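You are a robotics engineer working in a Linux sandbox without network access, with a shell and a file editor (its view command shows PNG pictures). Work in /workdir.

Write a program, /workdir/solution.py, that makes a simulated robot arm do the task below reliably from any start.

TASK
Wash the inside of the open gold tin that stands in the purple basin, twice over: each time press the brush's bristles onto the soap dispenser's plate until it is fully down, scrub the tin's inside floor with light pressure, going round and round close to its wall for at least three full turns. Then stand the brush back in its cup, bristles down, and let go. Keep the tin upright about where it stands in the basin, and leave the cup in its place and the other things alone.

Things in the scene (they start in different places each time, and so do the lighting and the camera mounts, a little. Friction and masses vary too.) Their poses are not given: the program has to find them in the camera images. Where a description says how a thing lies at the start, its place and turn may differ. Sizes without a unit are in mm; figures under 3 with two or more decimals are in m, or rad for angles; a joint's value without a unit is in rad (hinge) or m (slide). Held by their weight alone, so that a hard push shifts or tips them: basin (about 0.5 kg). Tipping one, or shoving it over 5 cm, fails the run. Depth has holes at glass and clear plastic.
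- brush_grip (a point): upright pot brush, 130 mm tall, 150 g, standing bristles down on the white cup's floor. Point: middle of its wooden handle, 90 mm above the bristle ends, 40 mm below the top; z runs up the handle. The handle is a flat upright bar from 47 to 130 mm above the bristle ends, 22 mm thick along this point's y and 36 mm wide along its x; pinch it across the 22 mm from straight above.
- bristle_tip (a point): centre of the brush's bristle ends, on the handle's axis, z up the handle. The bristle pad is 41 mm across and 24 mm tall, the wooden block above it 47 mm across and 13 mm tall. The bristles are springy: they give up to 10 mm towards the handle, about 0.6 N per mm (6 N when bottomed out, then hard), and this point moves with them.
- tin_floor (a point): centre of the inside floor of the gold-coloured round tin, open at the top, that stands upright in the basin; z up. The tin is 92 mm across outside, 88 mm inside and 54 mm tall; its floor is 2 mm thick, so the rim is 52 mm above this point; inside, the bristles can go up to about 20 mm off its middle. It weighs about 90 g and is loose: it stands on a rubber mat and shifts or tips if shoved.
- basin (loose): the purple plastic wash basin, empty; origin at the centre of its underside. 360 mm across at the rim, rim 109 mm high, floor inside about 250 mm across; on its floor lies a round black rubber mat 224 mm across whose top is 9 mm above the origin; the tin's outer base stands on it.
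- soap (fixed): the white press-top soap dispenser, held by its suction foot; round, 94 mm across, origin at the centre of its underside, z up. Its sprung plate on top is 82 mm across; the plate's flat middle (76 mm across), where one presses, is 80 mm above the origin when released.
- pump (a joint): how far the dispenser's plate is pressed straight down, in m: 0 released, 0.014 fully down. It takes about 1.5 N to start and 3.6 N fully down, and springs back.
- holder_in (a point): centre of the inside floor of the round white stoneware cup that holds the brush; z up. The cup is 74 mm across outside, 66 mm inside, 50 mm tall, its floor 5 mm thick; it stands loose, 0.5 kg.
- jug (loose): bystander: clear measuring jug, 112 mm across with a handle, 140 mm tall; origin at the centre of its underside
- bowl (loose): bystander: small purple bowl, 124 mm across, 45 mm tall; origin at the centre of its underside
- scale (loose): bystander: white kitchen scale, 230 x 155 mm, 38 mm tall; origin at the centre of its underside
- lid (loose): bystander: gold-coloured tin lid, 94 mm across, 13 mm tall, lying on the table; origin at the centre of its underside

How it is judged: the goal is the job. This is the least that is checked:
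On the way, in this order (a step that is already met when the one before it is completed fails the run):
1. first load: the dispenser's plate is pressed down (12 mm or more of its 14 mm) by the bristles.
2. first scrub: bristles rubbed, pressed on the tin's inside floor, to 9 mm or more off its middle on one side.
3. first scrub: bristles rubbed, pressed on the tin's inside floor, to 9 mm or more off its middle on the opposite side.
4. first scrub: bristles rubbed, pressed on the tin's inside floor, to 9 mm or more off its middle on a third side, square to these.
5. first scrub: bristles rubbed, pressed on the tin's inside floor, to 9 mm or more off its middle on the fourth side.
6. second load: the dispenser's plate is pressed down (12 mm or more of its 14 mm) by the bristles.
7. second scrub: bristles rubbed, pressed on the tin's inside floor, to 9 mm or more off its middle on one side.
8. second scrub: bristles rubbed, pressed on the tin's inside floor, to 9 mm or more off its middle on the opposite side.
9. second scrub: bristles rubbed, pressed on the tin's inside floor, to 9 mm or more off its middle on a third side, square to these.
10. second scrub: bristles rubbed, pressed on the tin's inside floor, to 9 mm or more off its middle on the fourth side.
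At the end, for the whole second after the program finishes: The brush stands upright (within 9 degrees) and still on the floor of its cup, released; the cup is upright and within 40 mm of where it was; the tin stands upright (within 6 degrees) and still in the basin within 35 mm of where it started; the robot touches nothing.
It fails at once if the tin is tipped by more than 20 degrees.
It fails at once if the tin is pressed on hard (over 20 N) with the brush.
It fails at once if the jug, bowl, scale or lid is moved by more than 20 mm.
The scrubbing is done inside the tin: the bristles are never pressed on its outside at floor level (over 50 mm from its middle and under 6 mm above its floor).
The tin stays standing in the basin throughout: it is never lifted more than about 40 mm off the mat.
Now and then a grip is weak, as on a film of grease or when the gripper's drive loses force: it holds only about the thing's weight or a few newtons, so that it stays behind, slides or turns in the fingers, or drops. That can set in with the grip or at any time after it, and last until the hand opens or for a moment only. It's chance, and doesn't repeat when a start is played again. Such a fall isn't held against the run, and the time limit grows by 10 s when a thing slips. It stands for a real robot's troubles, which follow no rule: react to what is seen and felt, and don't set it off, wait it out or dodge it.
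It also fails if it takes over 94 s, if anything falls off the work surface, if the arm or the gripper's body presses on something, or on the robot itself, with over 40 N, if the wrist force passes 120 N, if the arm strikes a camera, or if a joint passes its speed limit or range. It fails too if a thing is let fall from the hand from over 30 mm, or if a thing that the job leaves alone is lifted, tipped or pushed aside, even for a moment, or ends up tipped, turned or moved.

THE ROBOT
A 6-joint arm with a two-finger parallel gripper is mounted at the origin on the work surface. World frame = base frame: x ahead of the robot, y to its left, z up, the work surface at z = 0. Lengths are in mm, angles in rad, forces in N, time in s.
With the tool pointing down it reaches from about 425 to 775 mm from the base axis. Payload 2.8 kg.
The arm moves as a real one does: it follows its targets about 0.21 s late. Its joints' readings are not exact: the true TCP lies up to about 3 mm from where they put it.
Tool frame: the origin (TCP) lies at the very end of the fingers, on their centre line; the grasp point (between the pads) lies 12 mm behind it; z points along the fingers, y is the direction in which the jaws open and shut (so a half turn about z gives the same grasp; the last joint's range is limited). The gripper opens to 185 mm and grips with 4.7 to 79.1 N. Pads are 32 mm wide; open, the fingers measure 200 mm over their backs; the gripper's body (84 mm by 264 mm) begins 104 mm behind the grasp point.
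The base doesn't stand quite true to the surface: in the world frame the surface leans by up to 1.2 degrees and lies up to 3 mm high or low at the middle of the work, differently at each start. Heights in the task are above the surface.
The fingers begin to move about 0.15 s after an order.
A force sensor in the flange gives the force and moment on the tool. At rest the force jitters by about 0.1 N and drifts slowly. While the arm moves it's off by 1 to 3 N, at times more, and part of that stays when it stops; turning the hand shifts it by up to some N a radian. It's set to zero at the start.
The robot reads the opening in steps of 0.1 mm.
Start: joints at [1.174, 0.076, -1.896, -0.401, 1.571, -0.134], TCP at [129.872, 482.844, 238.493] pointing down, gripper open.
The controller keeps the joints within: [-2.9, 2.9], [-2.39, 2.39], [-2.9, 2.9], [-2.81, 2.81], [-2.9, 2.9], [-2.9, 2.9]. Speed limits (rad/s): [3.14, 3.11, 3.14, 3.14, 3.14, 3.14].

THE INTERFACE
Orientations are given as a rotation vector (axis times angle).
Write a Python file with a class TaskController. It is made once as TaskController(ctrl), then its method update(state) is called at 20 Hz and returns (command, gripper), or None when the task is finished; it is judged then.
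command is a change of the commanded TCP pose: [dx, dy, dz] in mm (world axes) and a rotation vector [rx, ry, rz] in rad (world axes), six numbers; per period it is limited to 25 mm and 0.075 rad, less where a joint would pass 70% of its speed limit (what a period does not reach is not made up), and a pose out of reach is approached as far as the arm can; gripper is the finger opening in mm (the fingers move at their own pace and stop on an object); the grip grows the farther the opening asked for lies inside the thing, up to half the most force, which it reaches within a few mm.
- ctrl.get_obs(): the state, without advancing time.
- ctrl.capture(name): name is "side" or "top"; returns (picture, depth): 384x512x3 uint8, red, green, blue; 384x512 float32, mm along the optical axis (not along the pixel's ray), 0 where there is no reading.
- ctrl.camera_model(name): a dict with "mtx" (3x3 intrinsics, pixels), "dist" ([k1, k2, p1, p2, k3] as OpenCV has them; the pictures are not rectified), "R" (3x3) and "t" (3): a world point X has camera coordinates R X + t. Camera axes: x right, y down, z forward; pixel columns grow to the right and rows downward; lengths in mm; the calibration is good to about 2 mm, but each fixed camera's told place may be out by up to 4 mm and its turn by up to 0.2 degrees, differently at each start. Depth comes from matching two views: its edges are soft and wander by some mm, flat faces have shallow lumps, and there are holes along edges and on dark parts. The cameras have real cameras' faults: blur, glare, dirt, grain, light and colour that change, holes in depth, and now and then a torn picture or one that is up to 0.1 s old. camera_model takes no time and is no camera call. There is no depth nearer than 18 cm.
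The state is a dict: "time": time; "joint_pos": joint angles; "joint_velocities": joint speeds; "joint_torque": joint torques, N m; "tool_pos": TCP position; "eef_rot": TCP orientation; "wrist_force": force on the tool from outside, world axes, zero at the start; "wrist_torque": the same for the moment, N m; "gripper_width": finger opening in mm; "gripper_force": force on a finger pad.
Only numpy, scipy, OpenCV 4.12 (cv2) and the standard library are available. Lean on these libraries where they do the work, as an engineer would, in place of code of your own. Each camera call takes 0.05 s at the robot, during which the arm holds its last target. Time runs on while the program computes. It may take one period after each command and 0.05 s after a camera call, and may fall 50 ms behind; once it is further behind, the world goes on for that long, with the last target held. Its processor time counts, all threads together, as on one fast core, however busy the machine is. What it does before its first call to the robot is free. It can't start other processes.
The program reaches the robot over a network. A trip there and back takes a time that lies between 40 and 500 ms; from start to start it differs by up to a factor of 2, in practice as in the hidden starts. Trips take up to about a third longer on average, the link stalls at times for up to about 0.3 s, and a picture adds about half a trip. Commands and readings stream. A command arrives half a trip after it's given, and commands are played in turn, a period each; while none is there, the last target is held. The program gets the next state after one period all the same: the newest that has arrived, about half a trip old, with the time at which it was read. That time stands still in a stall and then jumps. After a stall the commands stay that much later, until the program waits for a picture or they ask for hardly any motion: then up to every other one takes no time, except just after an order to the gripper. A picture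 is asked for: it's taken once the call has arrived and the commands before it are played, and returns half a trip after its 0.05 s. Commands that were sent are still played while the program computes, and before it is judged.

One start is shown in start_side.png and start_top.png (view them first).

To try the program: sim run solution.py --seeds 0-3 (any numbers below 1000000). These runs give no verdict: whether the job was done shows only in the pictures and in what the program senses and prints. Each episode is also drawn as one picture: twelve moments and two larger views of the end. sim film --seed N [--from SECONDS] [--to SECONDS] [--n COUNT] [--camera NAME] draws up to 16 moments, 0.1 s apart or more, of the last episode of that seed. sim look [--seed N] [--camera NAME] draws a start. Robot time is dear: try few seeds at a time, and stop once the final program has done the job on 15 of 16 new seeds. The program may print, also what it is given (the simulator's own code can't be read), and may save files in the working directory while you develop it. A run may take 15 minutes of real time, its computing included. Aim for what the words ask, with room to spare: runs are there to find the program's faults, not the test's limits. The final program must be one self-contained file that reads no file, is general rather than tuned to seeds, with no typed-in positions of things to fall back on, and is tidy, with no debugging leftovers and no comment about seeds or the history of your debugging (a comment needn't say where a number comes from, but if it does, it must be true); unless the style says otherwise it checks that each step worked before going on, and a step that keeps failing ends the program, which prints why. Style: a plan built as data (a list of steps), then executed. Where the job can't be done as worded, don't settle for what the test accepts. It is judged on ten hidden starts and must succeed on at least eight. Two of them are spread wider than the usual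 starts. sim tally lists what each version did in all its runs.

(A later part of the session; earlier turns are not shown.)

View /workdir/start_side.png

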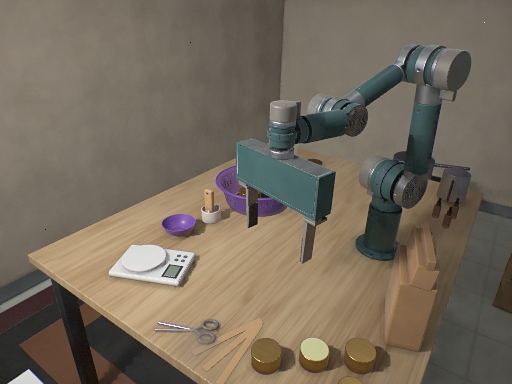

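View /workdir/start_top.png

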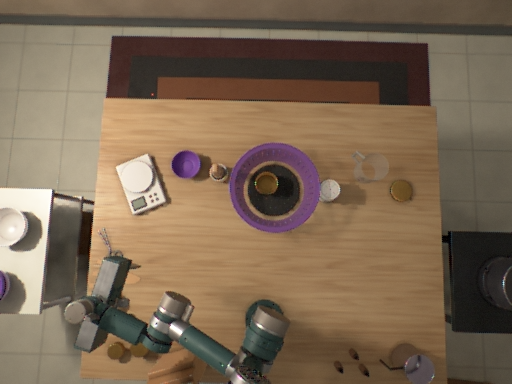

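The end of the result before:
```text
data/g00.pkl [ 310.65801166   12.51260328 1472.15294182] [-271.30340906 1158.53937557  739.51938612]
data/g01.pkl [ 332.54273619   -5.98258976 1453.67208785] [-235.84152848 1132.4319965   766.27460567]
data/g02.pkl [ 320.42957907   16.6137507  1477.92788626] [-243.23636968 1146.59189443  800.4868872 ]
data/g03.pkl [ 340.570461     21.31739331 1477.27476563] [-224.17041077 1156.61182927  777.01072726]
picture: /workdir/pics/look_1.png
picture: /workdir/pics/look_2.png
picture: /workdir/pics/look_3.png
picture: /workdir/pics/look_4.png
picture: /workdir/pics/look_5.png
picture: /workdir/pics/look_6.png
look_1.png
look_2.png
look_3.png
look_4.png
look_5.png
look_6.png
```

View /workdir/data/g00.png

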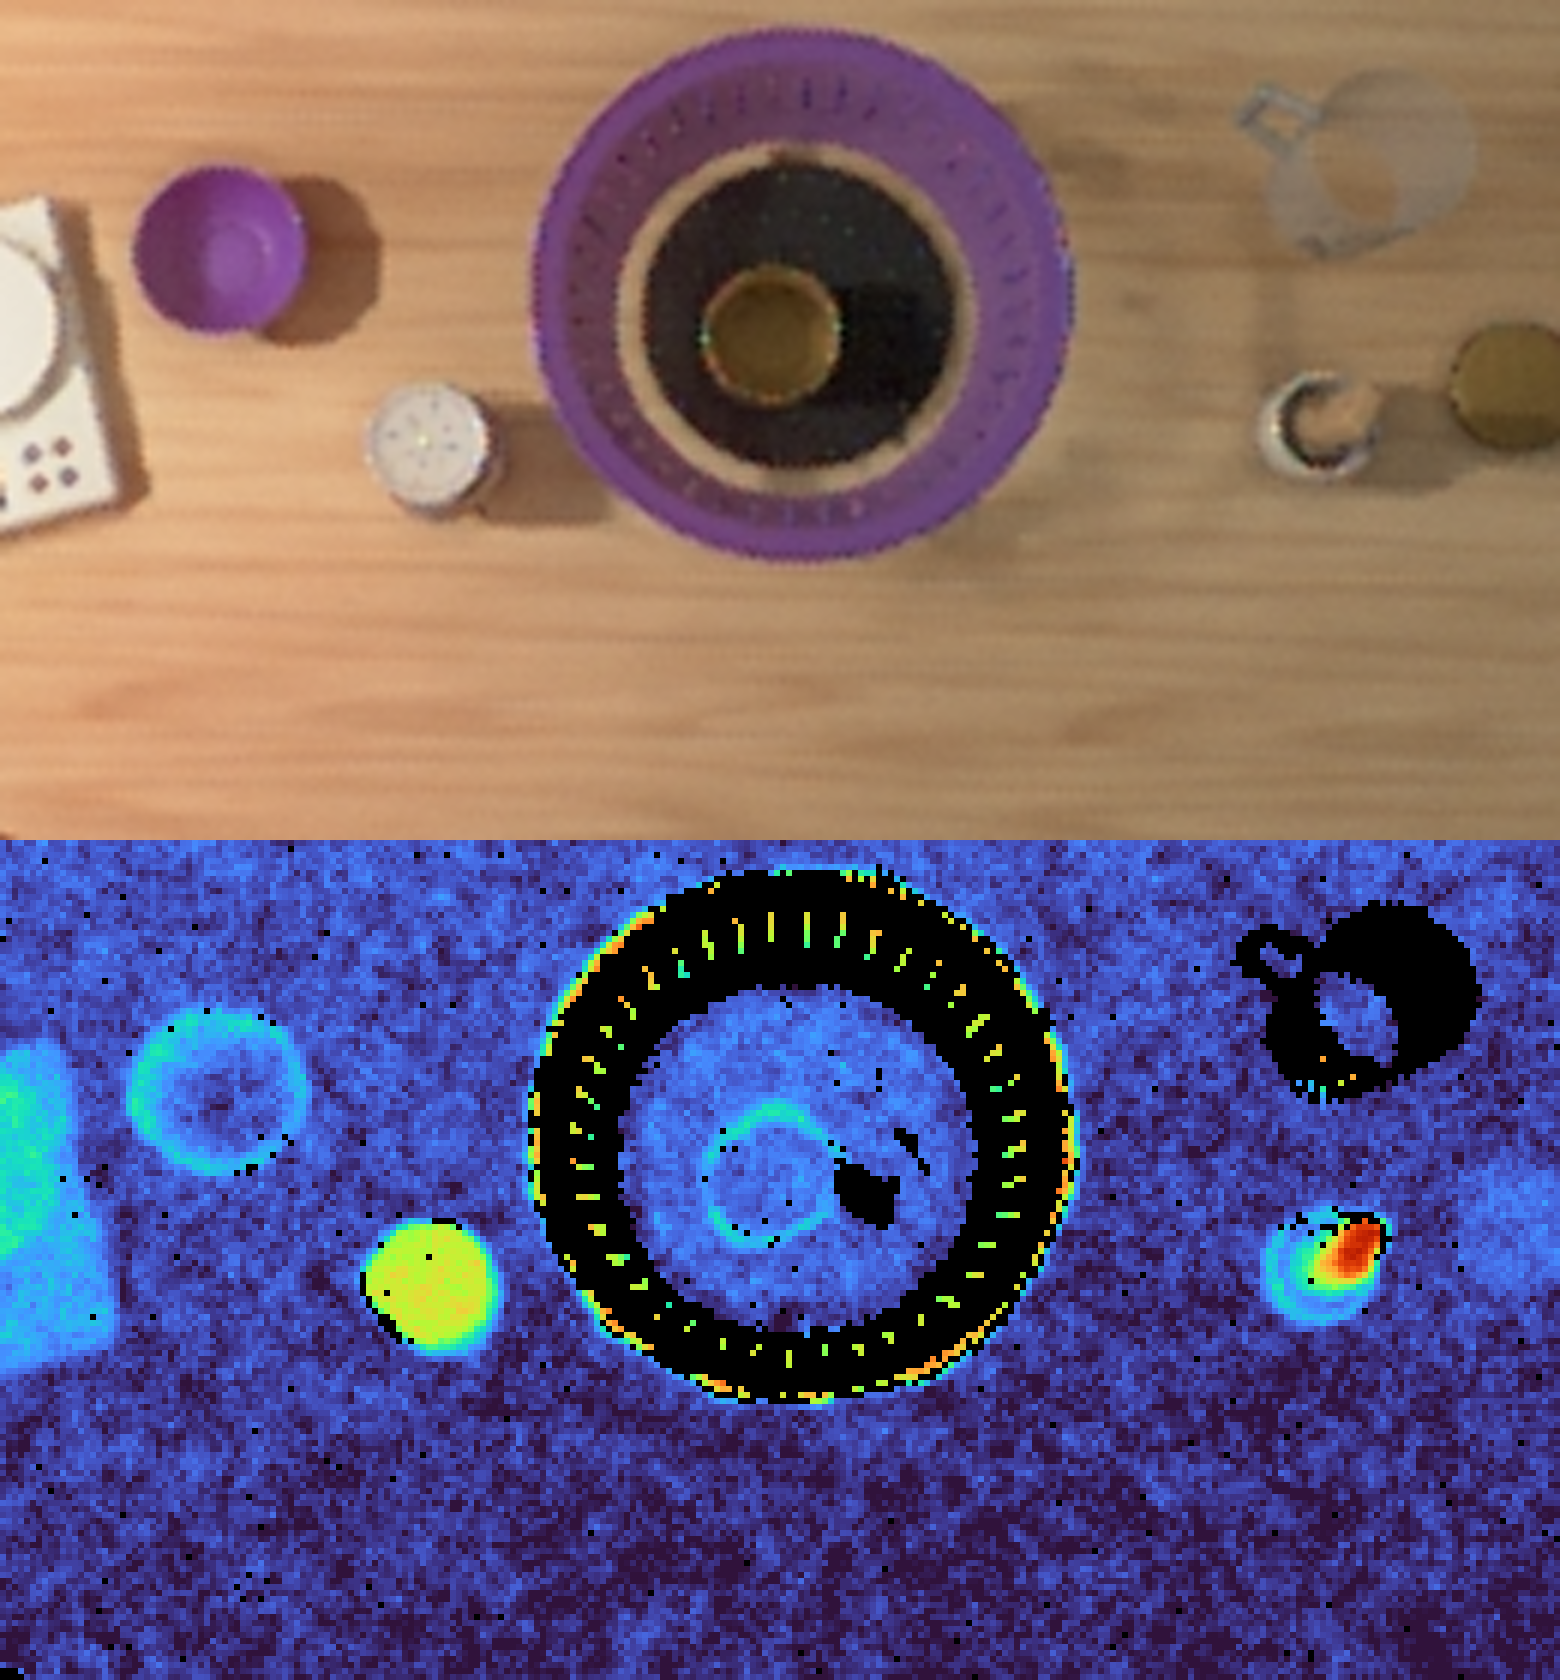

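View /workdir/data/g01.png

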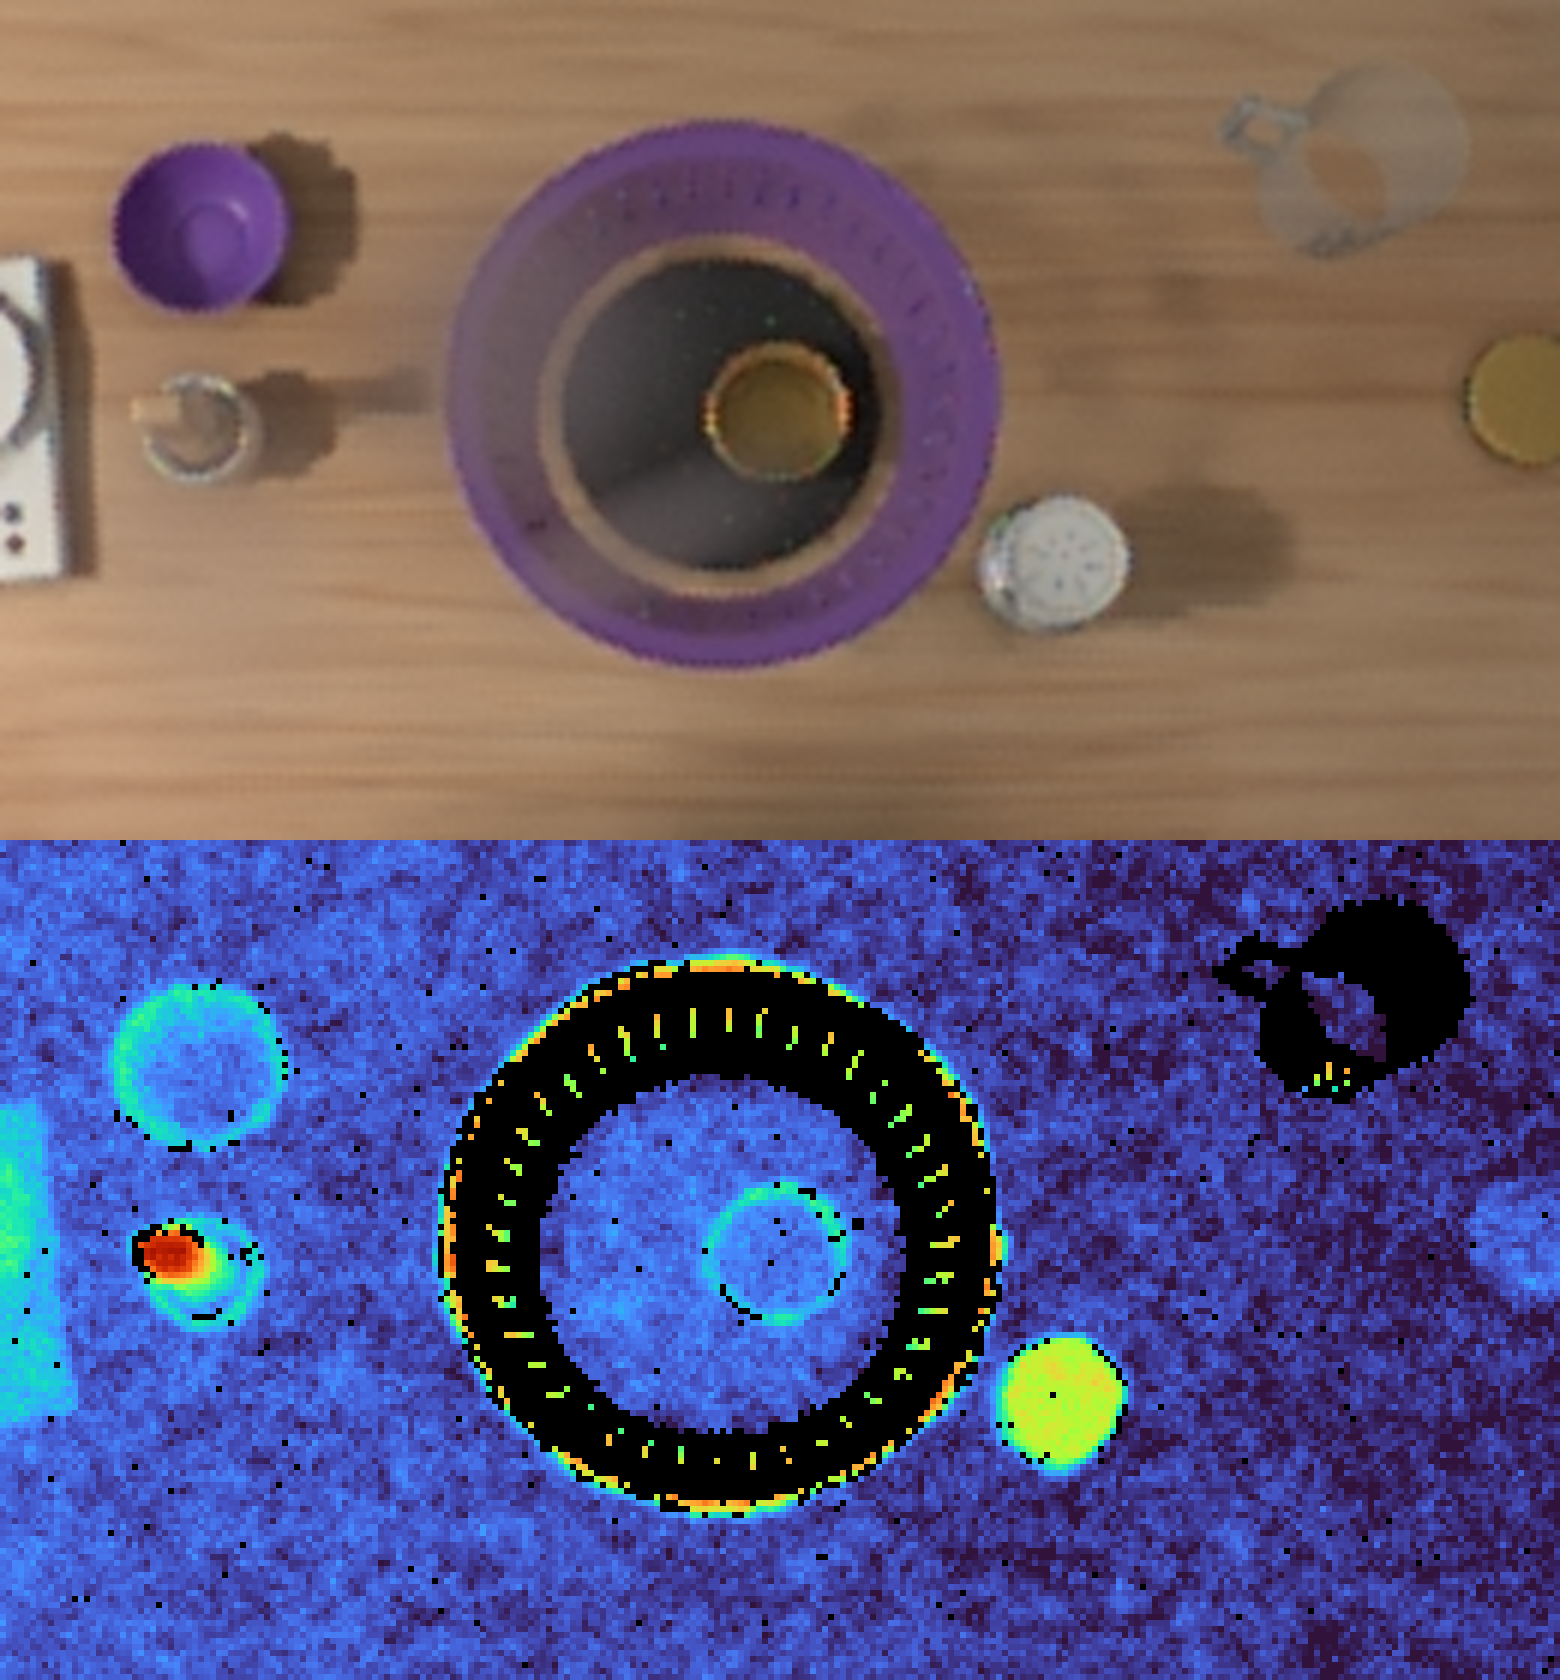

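```bash
cd /workdir; python3 -c "
import cv2,numpy as np,pickle
ims=[cv2.imread(f'pics/look_{i}.png') for i in range(1,7)]
print(ims[0].shape)
ims=[cv2.resize(cv2.resize(i,(512,384))[110:270,90:450],None,fx=2.5,fy=2.5,interpolation=cv2.INTER_CUBIC) for i in ims]
cv2.imwrite('data/looks.png',np.vstack([np.hstack(ims[i:i+2]) for i in (0,2,4)]))
r=[]
for k in range(4):
    d=pickle.load(open(f'data/g0{k}.pkl','rb'))
    im,dp=d['side'][0]
    z=cv2.applyColorMap(np.clip((dp-900)/900*255,0,255).astype(np.uint8),cv2.COLORMAP_TURBO); z[dp==0]=0
    r.append(cv2.resize(np.hstack([im[130:250,140:380,::-1],z[130:250,140:380]]),None,fx=3.5,fy=3.5,interpolation=cv2.INTER_CUBIC))
cv2.imwrite('data/sides.png',np.vstack(r))
"
```

View /workdir/data/looks.png

View /workdir/data/sides.png

```text
(384, 512, 3)
```

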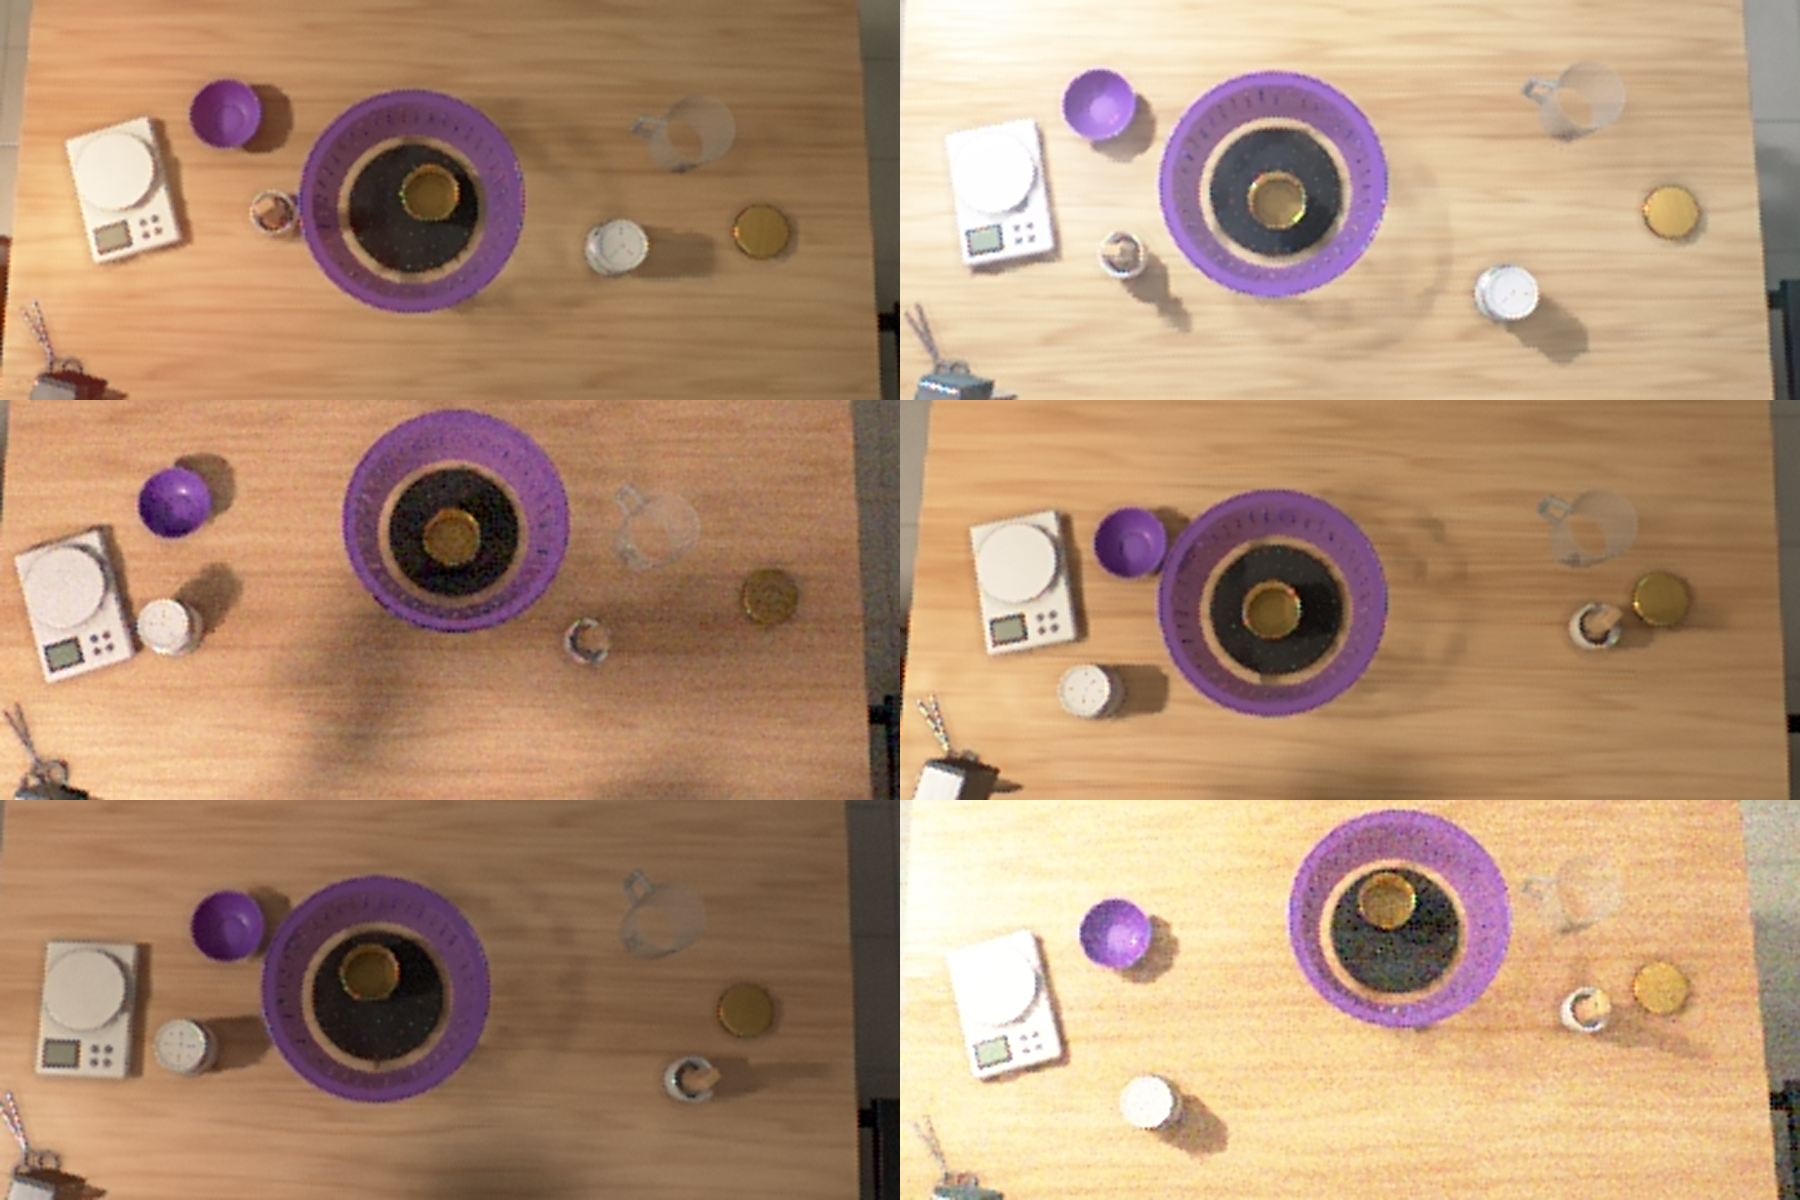

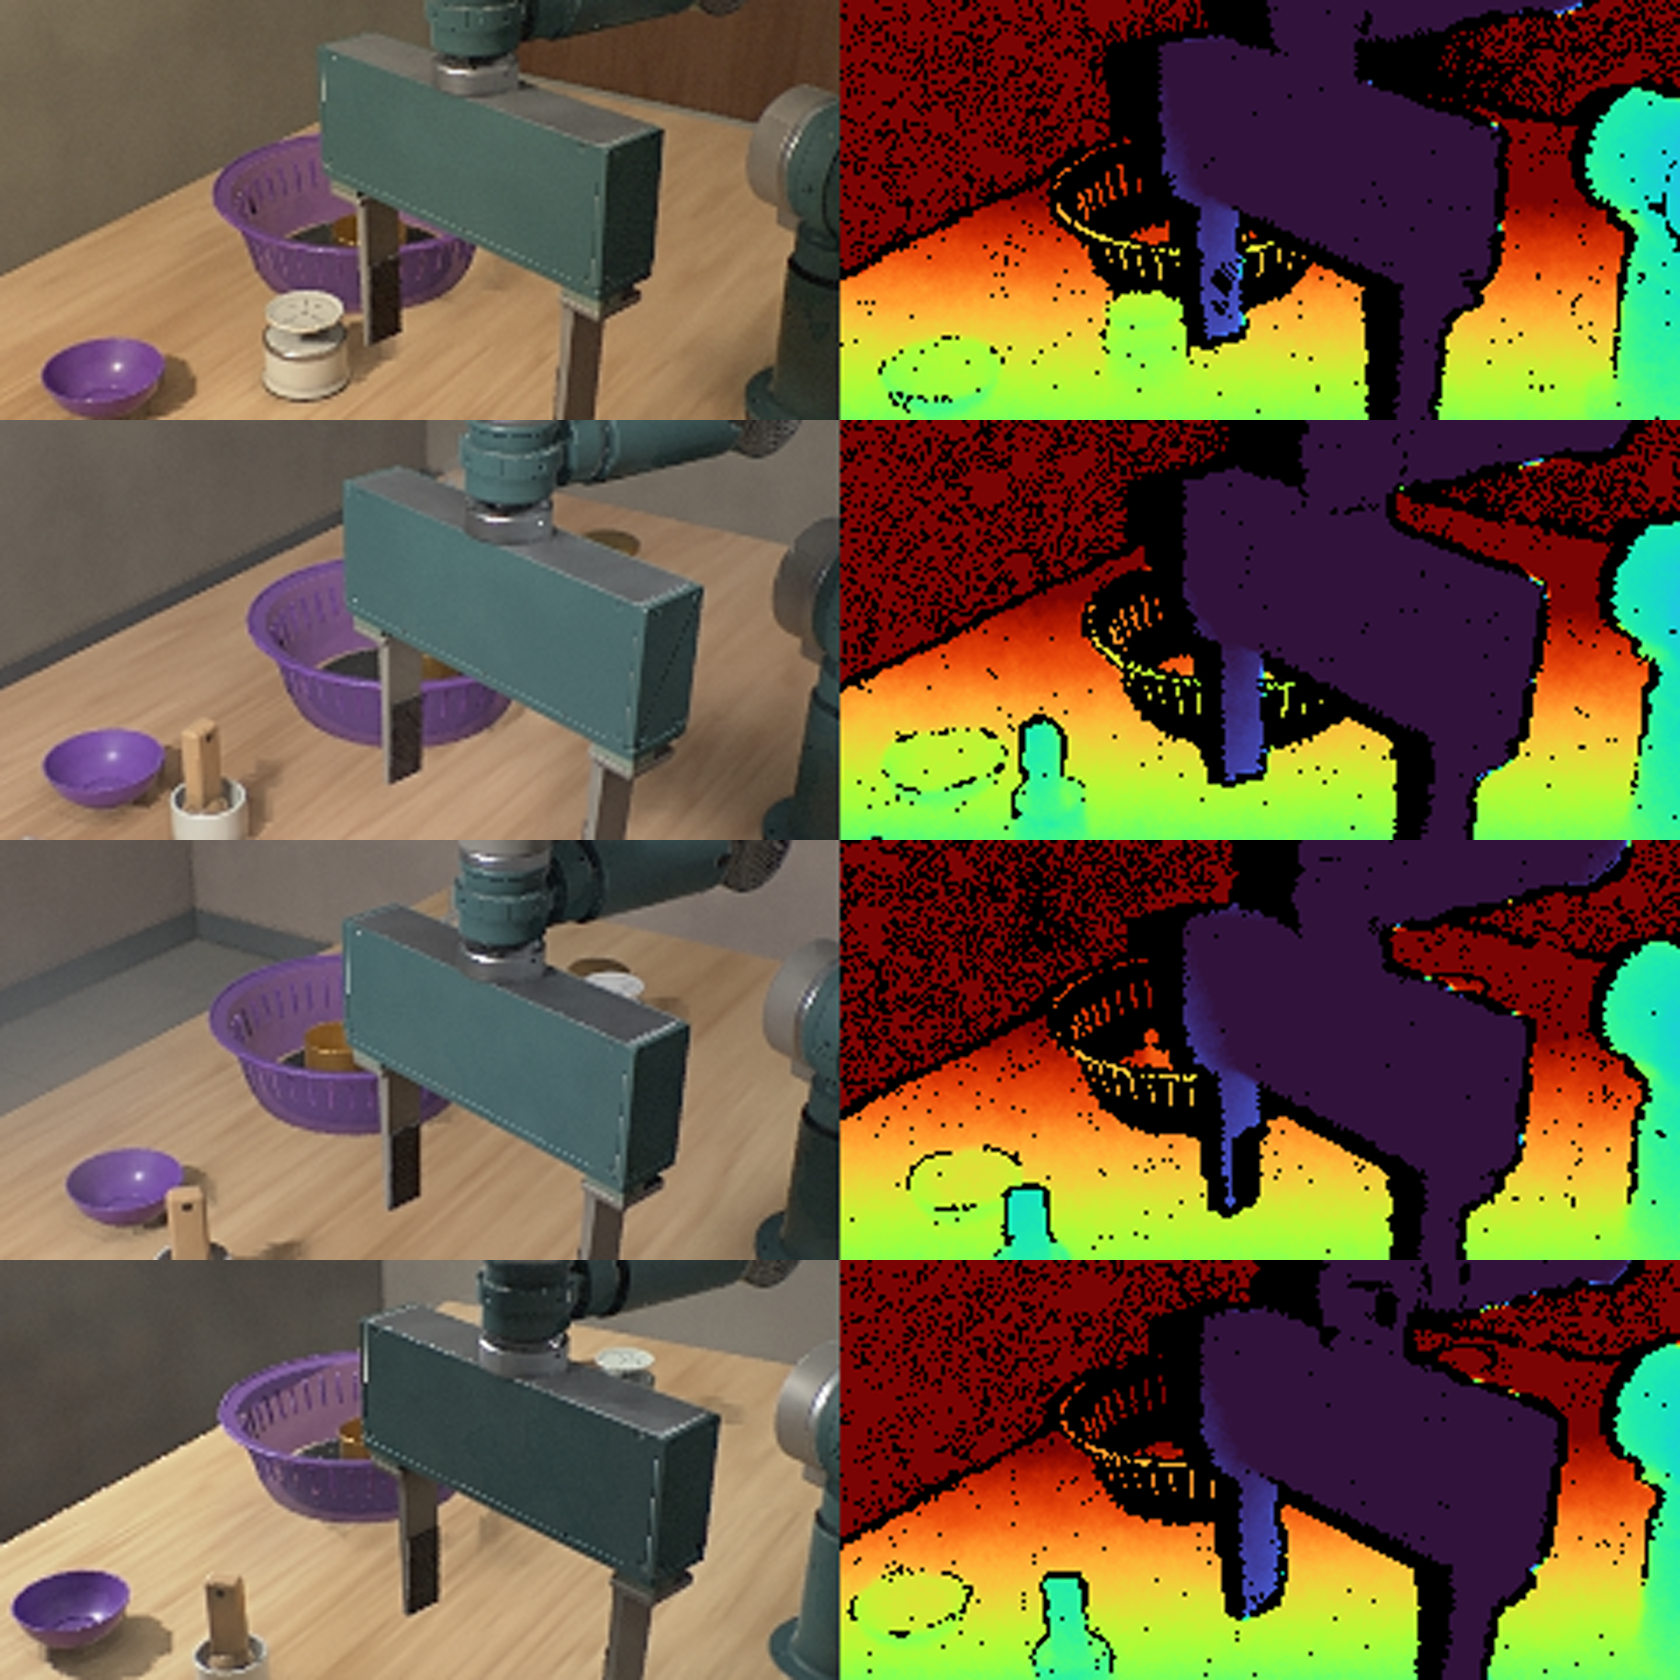

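```bash
cd /workdir; cat > dev/v2.py <<'E'
import pickle,sys,cv2,numpy as np,glob
rows=[]
for f in sorted(glob.glob('data/g*.pkl')):
    d=pickle.load(open(f,'rb')); m=d['top_m']
    v,u=np.mgrid[:384,:512]
    r=cv2.undistortPoints(np.stack([u,v],-1).reshape(-1,1,2).astype(float),m['mtx'],m['dist']).reshape(384,512,2)
    Ps=[(np.dstack([r*dp[...,None],dp])-m['t'])@m['R'] for _,dp in d['top']]
    P=Ps[0]; ok=(d['top'][0][1]>0)&(P[...,0]>400)&(P[...,0]<800)&(abs(P[...,1])<450)&(P[...,2]>118)&(P[...,2]<145)
    s=cv2.blur(ok.astype(np.float32),(7,7)); cy,cx=np.unravel_index(s.argmax(),s.shape)
    print(f,P[cy,cx])
    D=np.array([x[1][100:130,150:350] for x in d['top']]); g=(D>0).all(0); print(' temporal',D.std(0,ddof=1)[g].mean(),'spatial',(D.mean(0)-cv2.blur(D.mean(0),(15,15)))[g].std())
    c=lambda a,i:cv2.resize(a[cy-16:cy+20,cx-18:cx+18],None,fx=8,fy=8,interpolation=i)
    row=[c(d['top'][0][0][...,::-1],0),c(np.mean([x[0] for x in d['top']],0).astype(np.uint8)[...,::-1],2)]
    for P,(_,dp) in zip(Ps,d['top']):
        z=cv2.applyColorMap(np.clip((P[...,2]+10)*255/160,0,255).astype(np.uint8),cv2.COLORMAP_TURBO); z[dp==0]=0
        row.append(c(z,0))
    rows.append(np.hstack(row))
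cv2.imwrite('data/h.png',np.vstack(rows))
E
python3 dev/v2.py
```

View /workdir/data/h.png

```text
data/g00.pkl [ 516.21145003 -386.32187214  130.26634926]
 temporal 4.619356 spatial 73.20584
data/g01.pkl [525.28010572 358.14013945 140.61019615]
 temporal 4.573394 spatial 28.041016
data/g02.pkl [493.67715722 422.71331407 138.4046541 ]
 temporal 4.816134 spatial 139.91296
data/g03.pkl [492.63606146 372.24757986 136.40197799]
 temporal 5.1883297 spatial 269.47098
```

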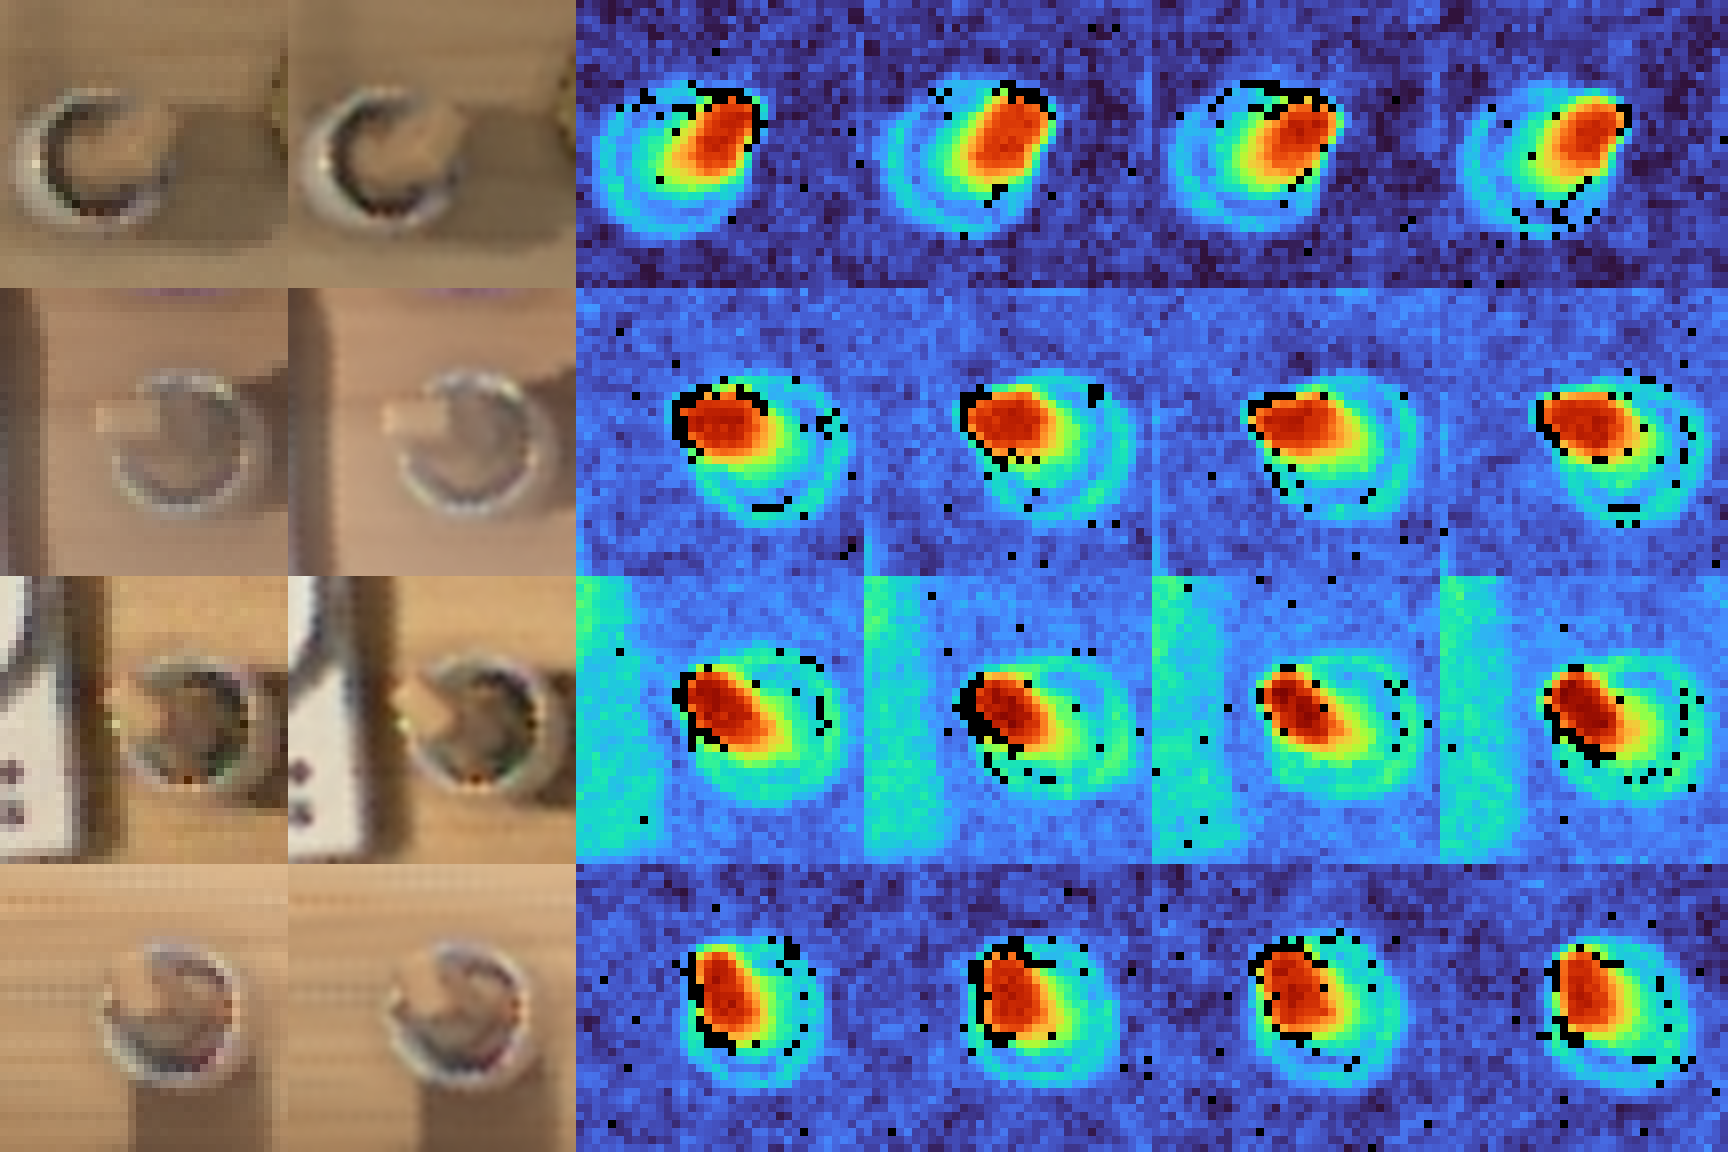

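```bash
cd /workdir; cat > dev/per.py <<'E'
import cv2, numpy as np
from scipy.optimize import least_squares
from scipy.ndimage import map_coordinates

class Camera:
    def __init__(s, m):
        s.K,s.dist,s.R,s.t=(np.asarray(m[k],float) for k in('mtx','dist','R','t'))
        s.eye=-s.R.T@s.t
        v,u=np.mgrid[:384,:512]
        r=cv2.undistortPoints(np.dstack([u,v]).reshape(-1,1,2).astype(float),s.K,s.dist).reshape(384,512,2)
        s.rays=(np.dstack([r,np.ones((384,512))])@s.R).astype(np.float32)
    def project(s,P):
        c=P@s.R.T+s.t; x,y=c[...,0]/c[...,2],c[...,1]/c[...,2]
        k1,k2,p1,p2,k3=s.dist; r=x*x+y*y; g=1+r*(k1+r*(k2+r*k3))
        return np.stack([s.K[0,0]*(x*g+2*p1*x*y+p2*(r+2*x*x))+s.K[0,2], s.K[1,1]*(y*g+p1*(r+2*y*y)+2*p2*x*y)+s.K[1,2]],-1)

def fuse(frames):
    im=np.mean([f[0] for f in frames],0,dtype=np.float32)
    D=np.array([f[1] for f in frames]); n=(D>0).sum(0)
    d=D.sum(0)/np.maximum(n,1); d[n<len(frames)/2]=np.nan
    return im,d.astype(np.float32)

def fit_plane(P):
    q=P[::3,::3].reshape(-1,3); q=q[(q[:,0]>250)&(q[:,0]<850)&(abs(q[:,1])<550)&(abs(q[:,2])<40)]
    A=np.c_[q[:,:2],np.ones(len(q))]; k=np.ones(len(q),bool)
    for tol in(15,8,6,6):
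        c=np.linalg.lstsq(A[k],q[k,2],rcond=None)[0]; k=abs(A@c-q[:,2])<tol
    return c

class View:
    def __init__(s,cam,frames,plane=None):
        s.cam=cam; s.rgb,d=fuse(frames); s.P=cam.eye+cam.rays*d[...,None]
        s.plane=fit_plane(s.P) if plane is None else plane
        s.h=(s.P[...,2]-s.P[...,:2]@s.plane[:2]-s.plane[2]).astype(np.float32)
    def at(s,xy,h):
        return np.concatenate([xy,(xy@s.plane[:2]+s.plane[2]+h)[...,None]],-1)
    def sample(s,img,xy,h):
        uv=s.cam.project(s.at(xy,h)).astype(np.float32)
        return cv2.remap(img,uv[...,0],uv[...,1],cv2.INTER_LINEAR)
def grid(c,half,step):
    hx,hy=np.broadcast_to(half,2)
    return np.stack(np.meshgrid(c[0]+np.arange(-hx,hx+.1,step),c[1]+np.arange(-hy,hy+.1,step),indexing='ij'),-1)
def ring(r0,r1,R,step):
    r=np.linalg.norm(grid((0,0),R//step*step,step),axis=-1); k=((r>=r0)&(r<=r1)).astype(np.float32); return k/k.sum()
def ringmean(img,r0,r1,step): return cv2.filter2D(img.astype(np.float32),-1,ring(r0,r1,r1+step,step),borderType=cv2.BORDER_CONSTANT)
def peak(g,sc):
    i=np.unravel_index(sc.argmax(),sc.shape); return g[i],sc[i]
def find_basin(v):
    g=grid((600,0),(400,660),4); c=v.sample(v.rgb,g,109)
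    p=(c[...,2]-c[...,1])>0.04*c.sum(-1)
    return peak(g,ringmean(p,155,178,4)-ringmean(p,182,200,4))
def find_soap(v,basin):
    g=grid((600,0),(300,660),3); h=v.sample(v.h,g,80)
    m=abs(h-80)<12
    return peak(g,ringmean(m,0,38,3)-ringmean(h>65,50,62,3))
def find_handle(v,basin):
    g=grid((600,0),(300,660),3); h=v.sample(v.h,g,135)
    m=(abs(h-132)<16)&(np.linalg.norm(g-basin,axis=-1)>190)
    c,sc=peak(g,ringmean(m,0,12,3)-ringmean(h>100,32,45,3))
    g=grid(c,36,1); h=np.nan_to_num(v.sample(v.h,g,135))
    top=np.percentile(h[np.linalg.norm(g-c,axis=-1)<12],80)
    w=np.clip((h-(top-22))/12,0,1).ravel(); q=g.reshape(-1,2)
    c=np.average(q,0,w); ev,E=np.linalg.eigh(np.cov(q.T,aweights=w))
    return c,np.arctan(E[1,1]/E[0,1]),sc,np.sqrt(12*ev),top
def find_cup(v,near):
    g=grid(near,70,1); c=v.sample(v.rgb,g,50); b=c[...,2]
    sc=ringmean(b,33.5,36.5,1)-ringmean(b,26,30,1)*.5-ringmean(b,40,44,1)*.5
    sc[np.linalg.norm(g-near,axis=-1)>20]=-1e3
    return peak(g,sc)
def find_tin(v,basin):
    g=grid(basin,150,2); h=np.nan_to_num(v.sample(v.h,g,63),nan=9); c=v.sample(v.rgb,g,63)
    sc=ringmean(np.clip(h,0,60),41,49,2)-ringmean(np.clip(h,0,60),0,32,2)
    sc[np.linalg.norm(g-basin,axis=-1)>85]=-1e3
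    c0,s0=peak(g,sc)
    gold=v.rgb[...,0]+v.rgb[...,1]*.5-v.rgb[...,2]*.5
    a=np.linspace(0,2*np.pi,72,endpoint=False); n=np.c_[np.cos(a),np.sin(a)]
    c=c0.copy(); rr=np.arange(-8,8.1,.5)
    for it in range(3):
        k=54/(v.cam.eye[2]-9); shift=(v.cam.eye[:2]-c)*k
        low=n@shift-46*k>0
        edge=c+np.where(low[:,None],shift+n*46*(1-k),n*46)
        prof=v.sample(gold,edge[:,None]+n[:,None]*rr[None,:,None],63)
        gr=-np.gradient(cv2.GaussianBlur(prof,(0,0),2,sigmaY=.01),axis=1)
        off=rr[gr.argmax(1)]
        r=least_squares(lambda p:n@p[:2]+p[2]-off,[0,0,0],loss='cauchy',f_scale=1)
        c=c+r.x[:2]
    return c,c0,s0,r.x[2],np.mean(abs(r.fun)<1.5)
E
cat > dev/t1.py <<'E'
import sys,pickle,glob,time; sys.path.insert(0,'dev')
from per import *
np.set_printoptions(precision=3,suppress=True)
for f in sorted(glob.glob('data/g*.pkl')):
    d=pickle.load(open(f,'rb')); cam=Camera(d['top_m']); t=time.time()
    v=View(cam,d['top']); b=find_basin(v); print(f,v.plane,v.plane@[600,0,1],'basin',b)
    print(' soap',find_soap(v,b[0])); h=find_handle(v,b[0]); print(' handle',h); print(' cup',find_cup(v,h[0])); print(' tin',find_tin(v,b[0]),time.time()-t)
    for fr in d['top']:
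        v=View(cam,[fr]); h=find_handle(v,b[0]); print('    ',h[0],round(np.degrees(h[1])),find_tin(v,b[0])[0])
E
python3 dev/t1.py
```

```text
data/g00.pkl [  0.02    0.003 -10.549] 1.525949849188022 basin (array([588., -20.]), np.float32(0.9955089))
 soap (array([483., 228.]), np.float32(0.99207926))
 handle (array([ 513.57 , -384.562]), np.float64(-0.6776018250562459), np.float32(0.9183671), array([18.402, 30.552]), np.float32(132.99037))
 cup (array([ 514.57 , -385.562]), np.float32(28.617443))
 tin (array([569.528,  -2.258]), array([564.,  -2.]), np.float32(16.350674), np.float64(0.8016357426550585), np.float64(0.6527777777777778)) 0.10188555717468262
     [ 513.06 -383.98] -33 [569.404  -2.178]
     [ 512.738 -383.168] -40 [569.429  -2.153]
     [ 513.54  -384.336] -48 [569.537  -2.422]
     [ 513.712 -385.706] -39 [569.48   -2.242]
data/g01.pkl [0.    0.013 1.914] 2.065669620642196 basin (array([540.,   4.]), np.float32(0.92118937))
 soap (array([ 429., -222.]), np.float32(0.94257426))
 handle (array([523.514, 359.025]), np.float64(1.4208128003348475), np.float32(0.93877524), array([20.12 , 29.562]), np.float32(129.27634))
 cup (array([525.514, 364.025]), np.float32(23.22054))
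 tin (array([534.604, -34.416]), array([530., -34.]), np.float32(18.457169), np.float64(0.7944011232978759), np.float64(0.6527777777777778)) 0.06037259101867676
     [522.613 358.249] 82 [534.701 -34.405]
     [524.056 358.951] 87 [534.691 -34.484]
     [522.956 358.895] -87 [534.716 -34.522]
     [523.623 358.235] 70 [534.529 -34.284]
data/g02.pkl [0.007 0.014 3.732] 8.19967028613362 basin (array([628., -28.]), np.float32(0.9966931))
 soap (array([ 420., -333.]), np.float32(0.9980198))
 handle (array([491.894, 420.741]), np.float64(0.795668315485945), np.float32(0.79591817), array([16.658, 31.182]), np.float32(128.69495))
 cup (array([495.894, 423.741]), np.float32(33.97741))
 tin (array([657.16, -28.76]), array([652., -28.]), np.float32(20.502914), np.float64(-0.09355768733194746), np.float64(0.4861111111111111)) 0.060045480728149414
     [492.651 420.66 ] 47 [656.95  -28.674]
     [491.444 421.072] 46 [656.655 -28.565]
     [491.844 420.459] 43 [657.085 -28.643]
     [491.955 420.734] 44 [657.057 -28.468]
data/g03.pkl [-0.017  0.002 11.76 ] 1.8378992773154348 basin (array([656., -76.]), np.float32(0.99784154))
 soap (array([ 453., -441.]), np.float32(0.99405944))
 handle (array([493.951, 371.893]), np.float64(0.3181666944209009), np.float32(0.8571426), array([18.46 , 32.617]), np.float32(130.58713))
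 cup (array([492.951, 380.893]), np.float32(29.376488))
 tin (array([657.628, -99.361]), array([650., -96.]), np.float32(22.018776), np.float64(-2.158445339701681), np.float64(0.5555555555555556)) 0.06216239929199219
     [493.569 370.823] 19 [657.736 -99.217]
     [492.252 370.974] 18 [657.602 -99.103]
     [495.175 373.502] 24 [657.679 -99.03 ]
     [494.386 372.736] 14 [657.657 -99.046]
```

```bash
cd /workdir; cat > dev/t2.py <<'E'
import sys,pickle,glob,time; sys.path.insert(0,'dev')
from per import *
r1=[];r2=[];r3=[]
for f in sorted(glob.glob('data/g*.pkl')):
    d=pickle.load(open(f,'rb')); cam=Camera(d['top_m'])
    v=View(cam,d['top']); b=find_basin(v); c=find_tin(v,b[0])[0]
    g=grid(c,70,1/3); im=np.clip(v.sample(v.rgb,g,63)*1.5,0,255).astype(np.uint8)[...,::-1].copy()
    r2.append(cv2.cvtColor(im,cv2.COLOR_BGR2GRAY)[...,None].repeat(3,2))
    cv2.circle(im,(210,210),138,(255,255,0),1); r1.append(im)
    h=find_handle(v,b[0]); c=find_cup(v,h[0])[0]
    g=grid(c,70,1/3); im=np.clip(v.sample(v.rgb,g,50)*1.2,0,255).astype(np.uint8)[...,::-1].copy()
    cv2.circle(im,(210,210),111,(255,255,0),1); r3.append(im)
cv2.imwrite('data/h.png',np.vstack([np.hstack(r) for r in (r1,r2,r3)]))
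E
python3 dev/t2.py
```

View /workdir/data/h.png

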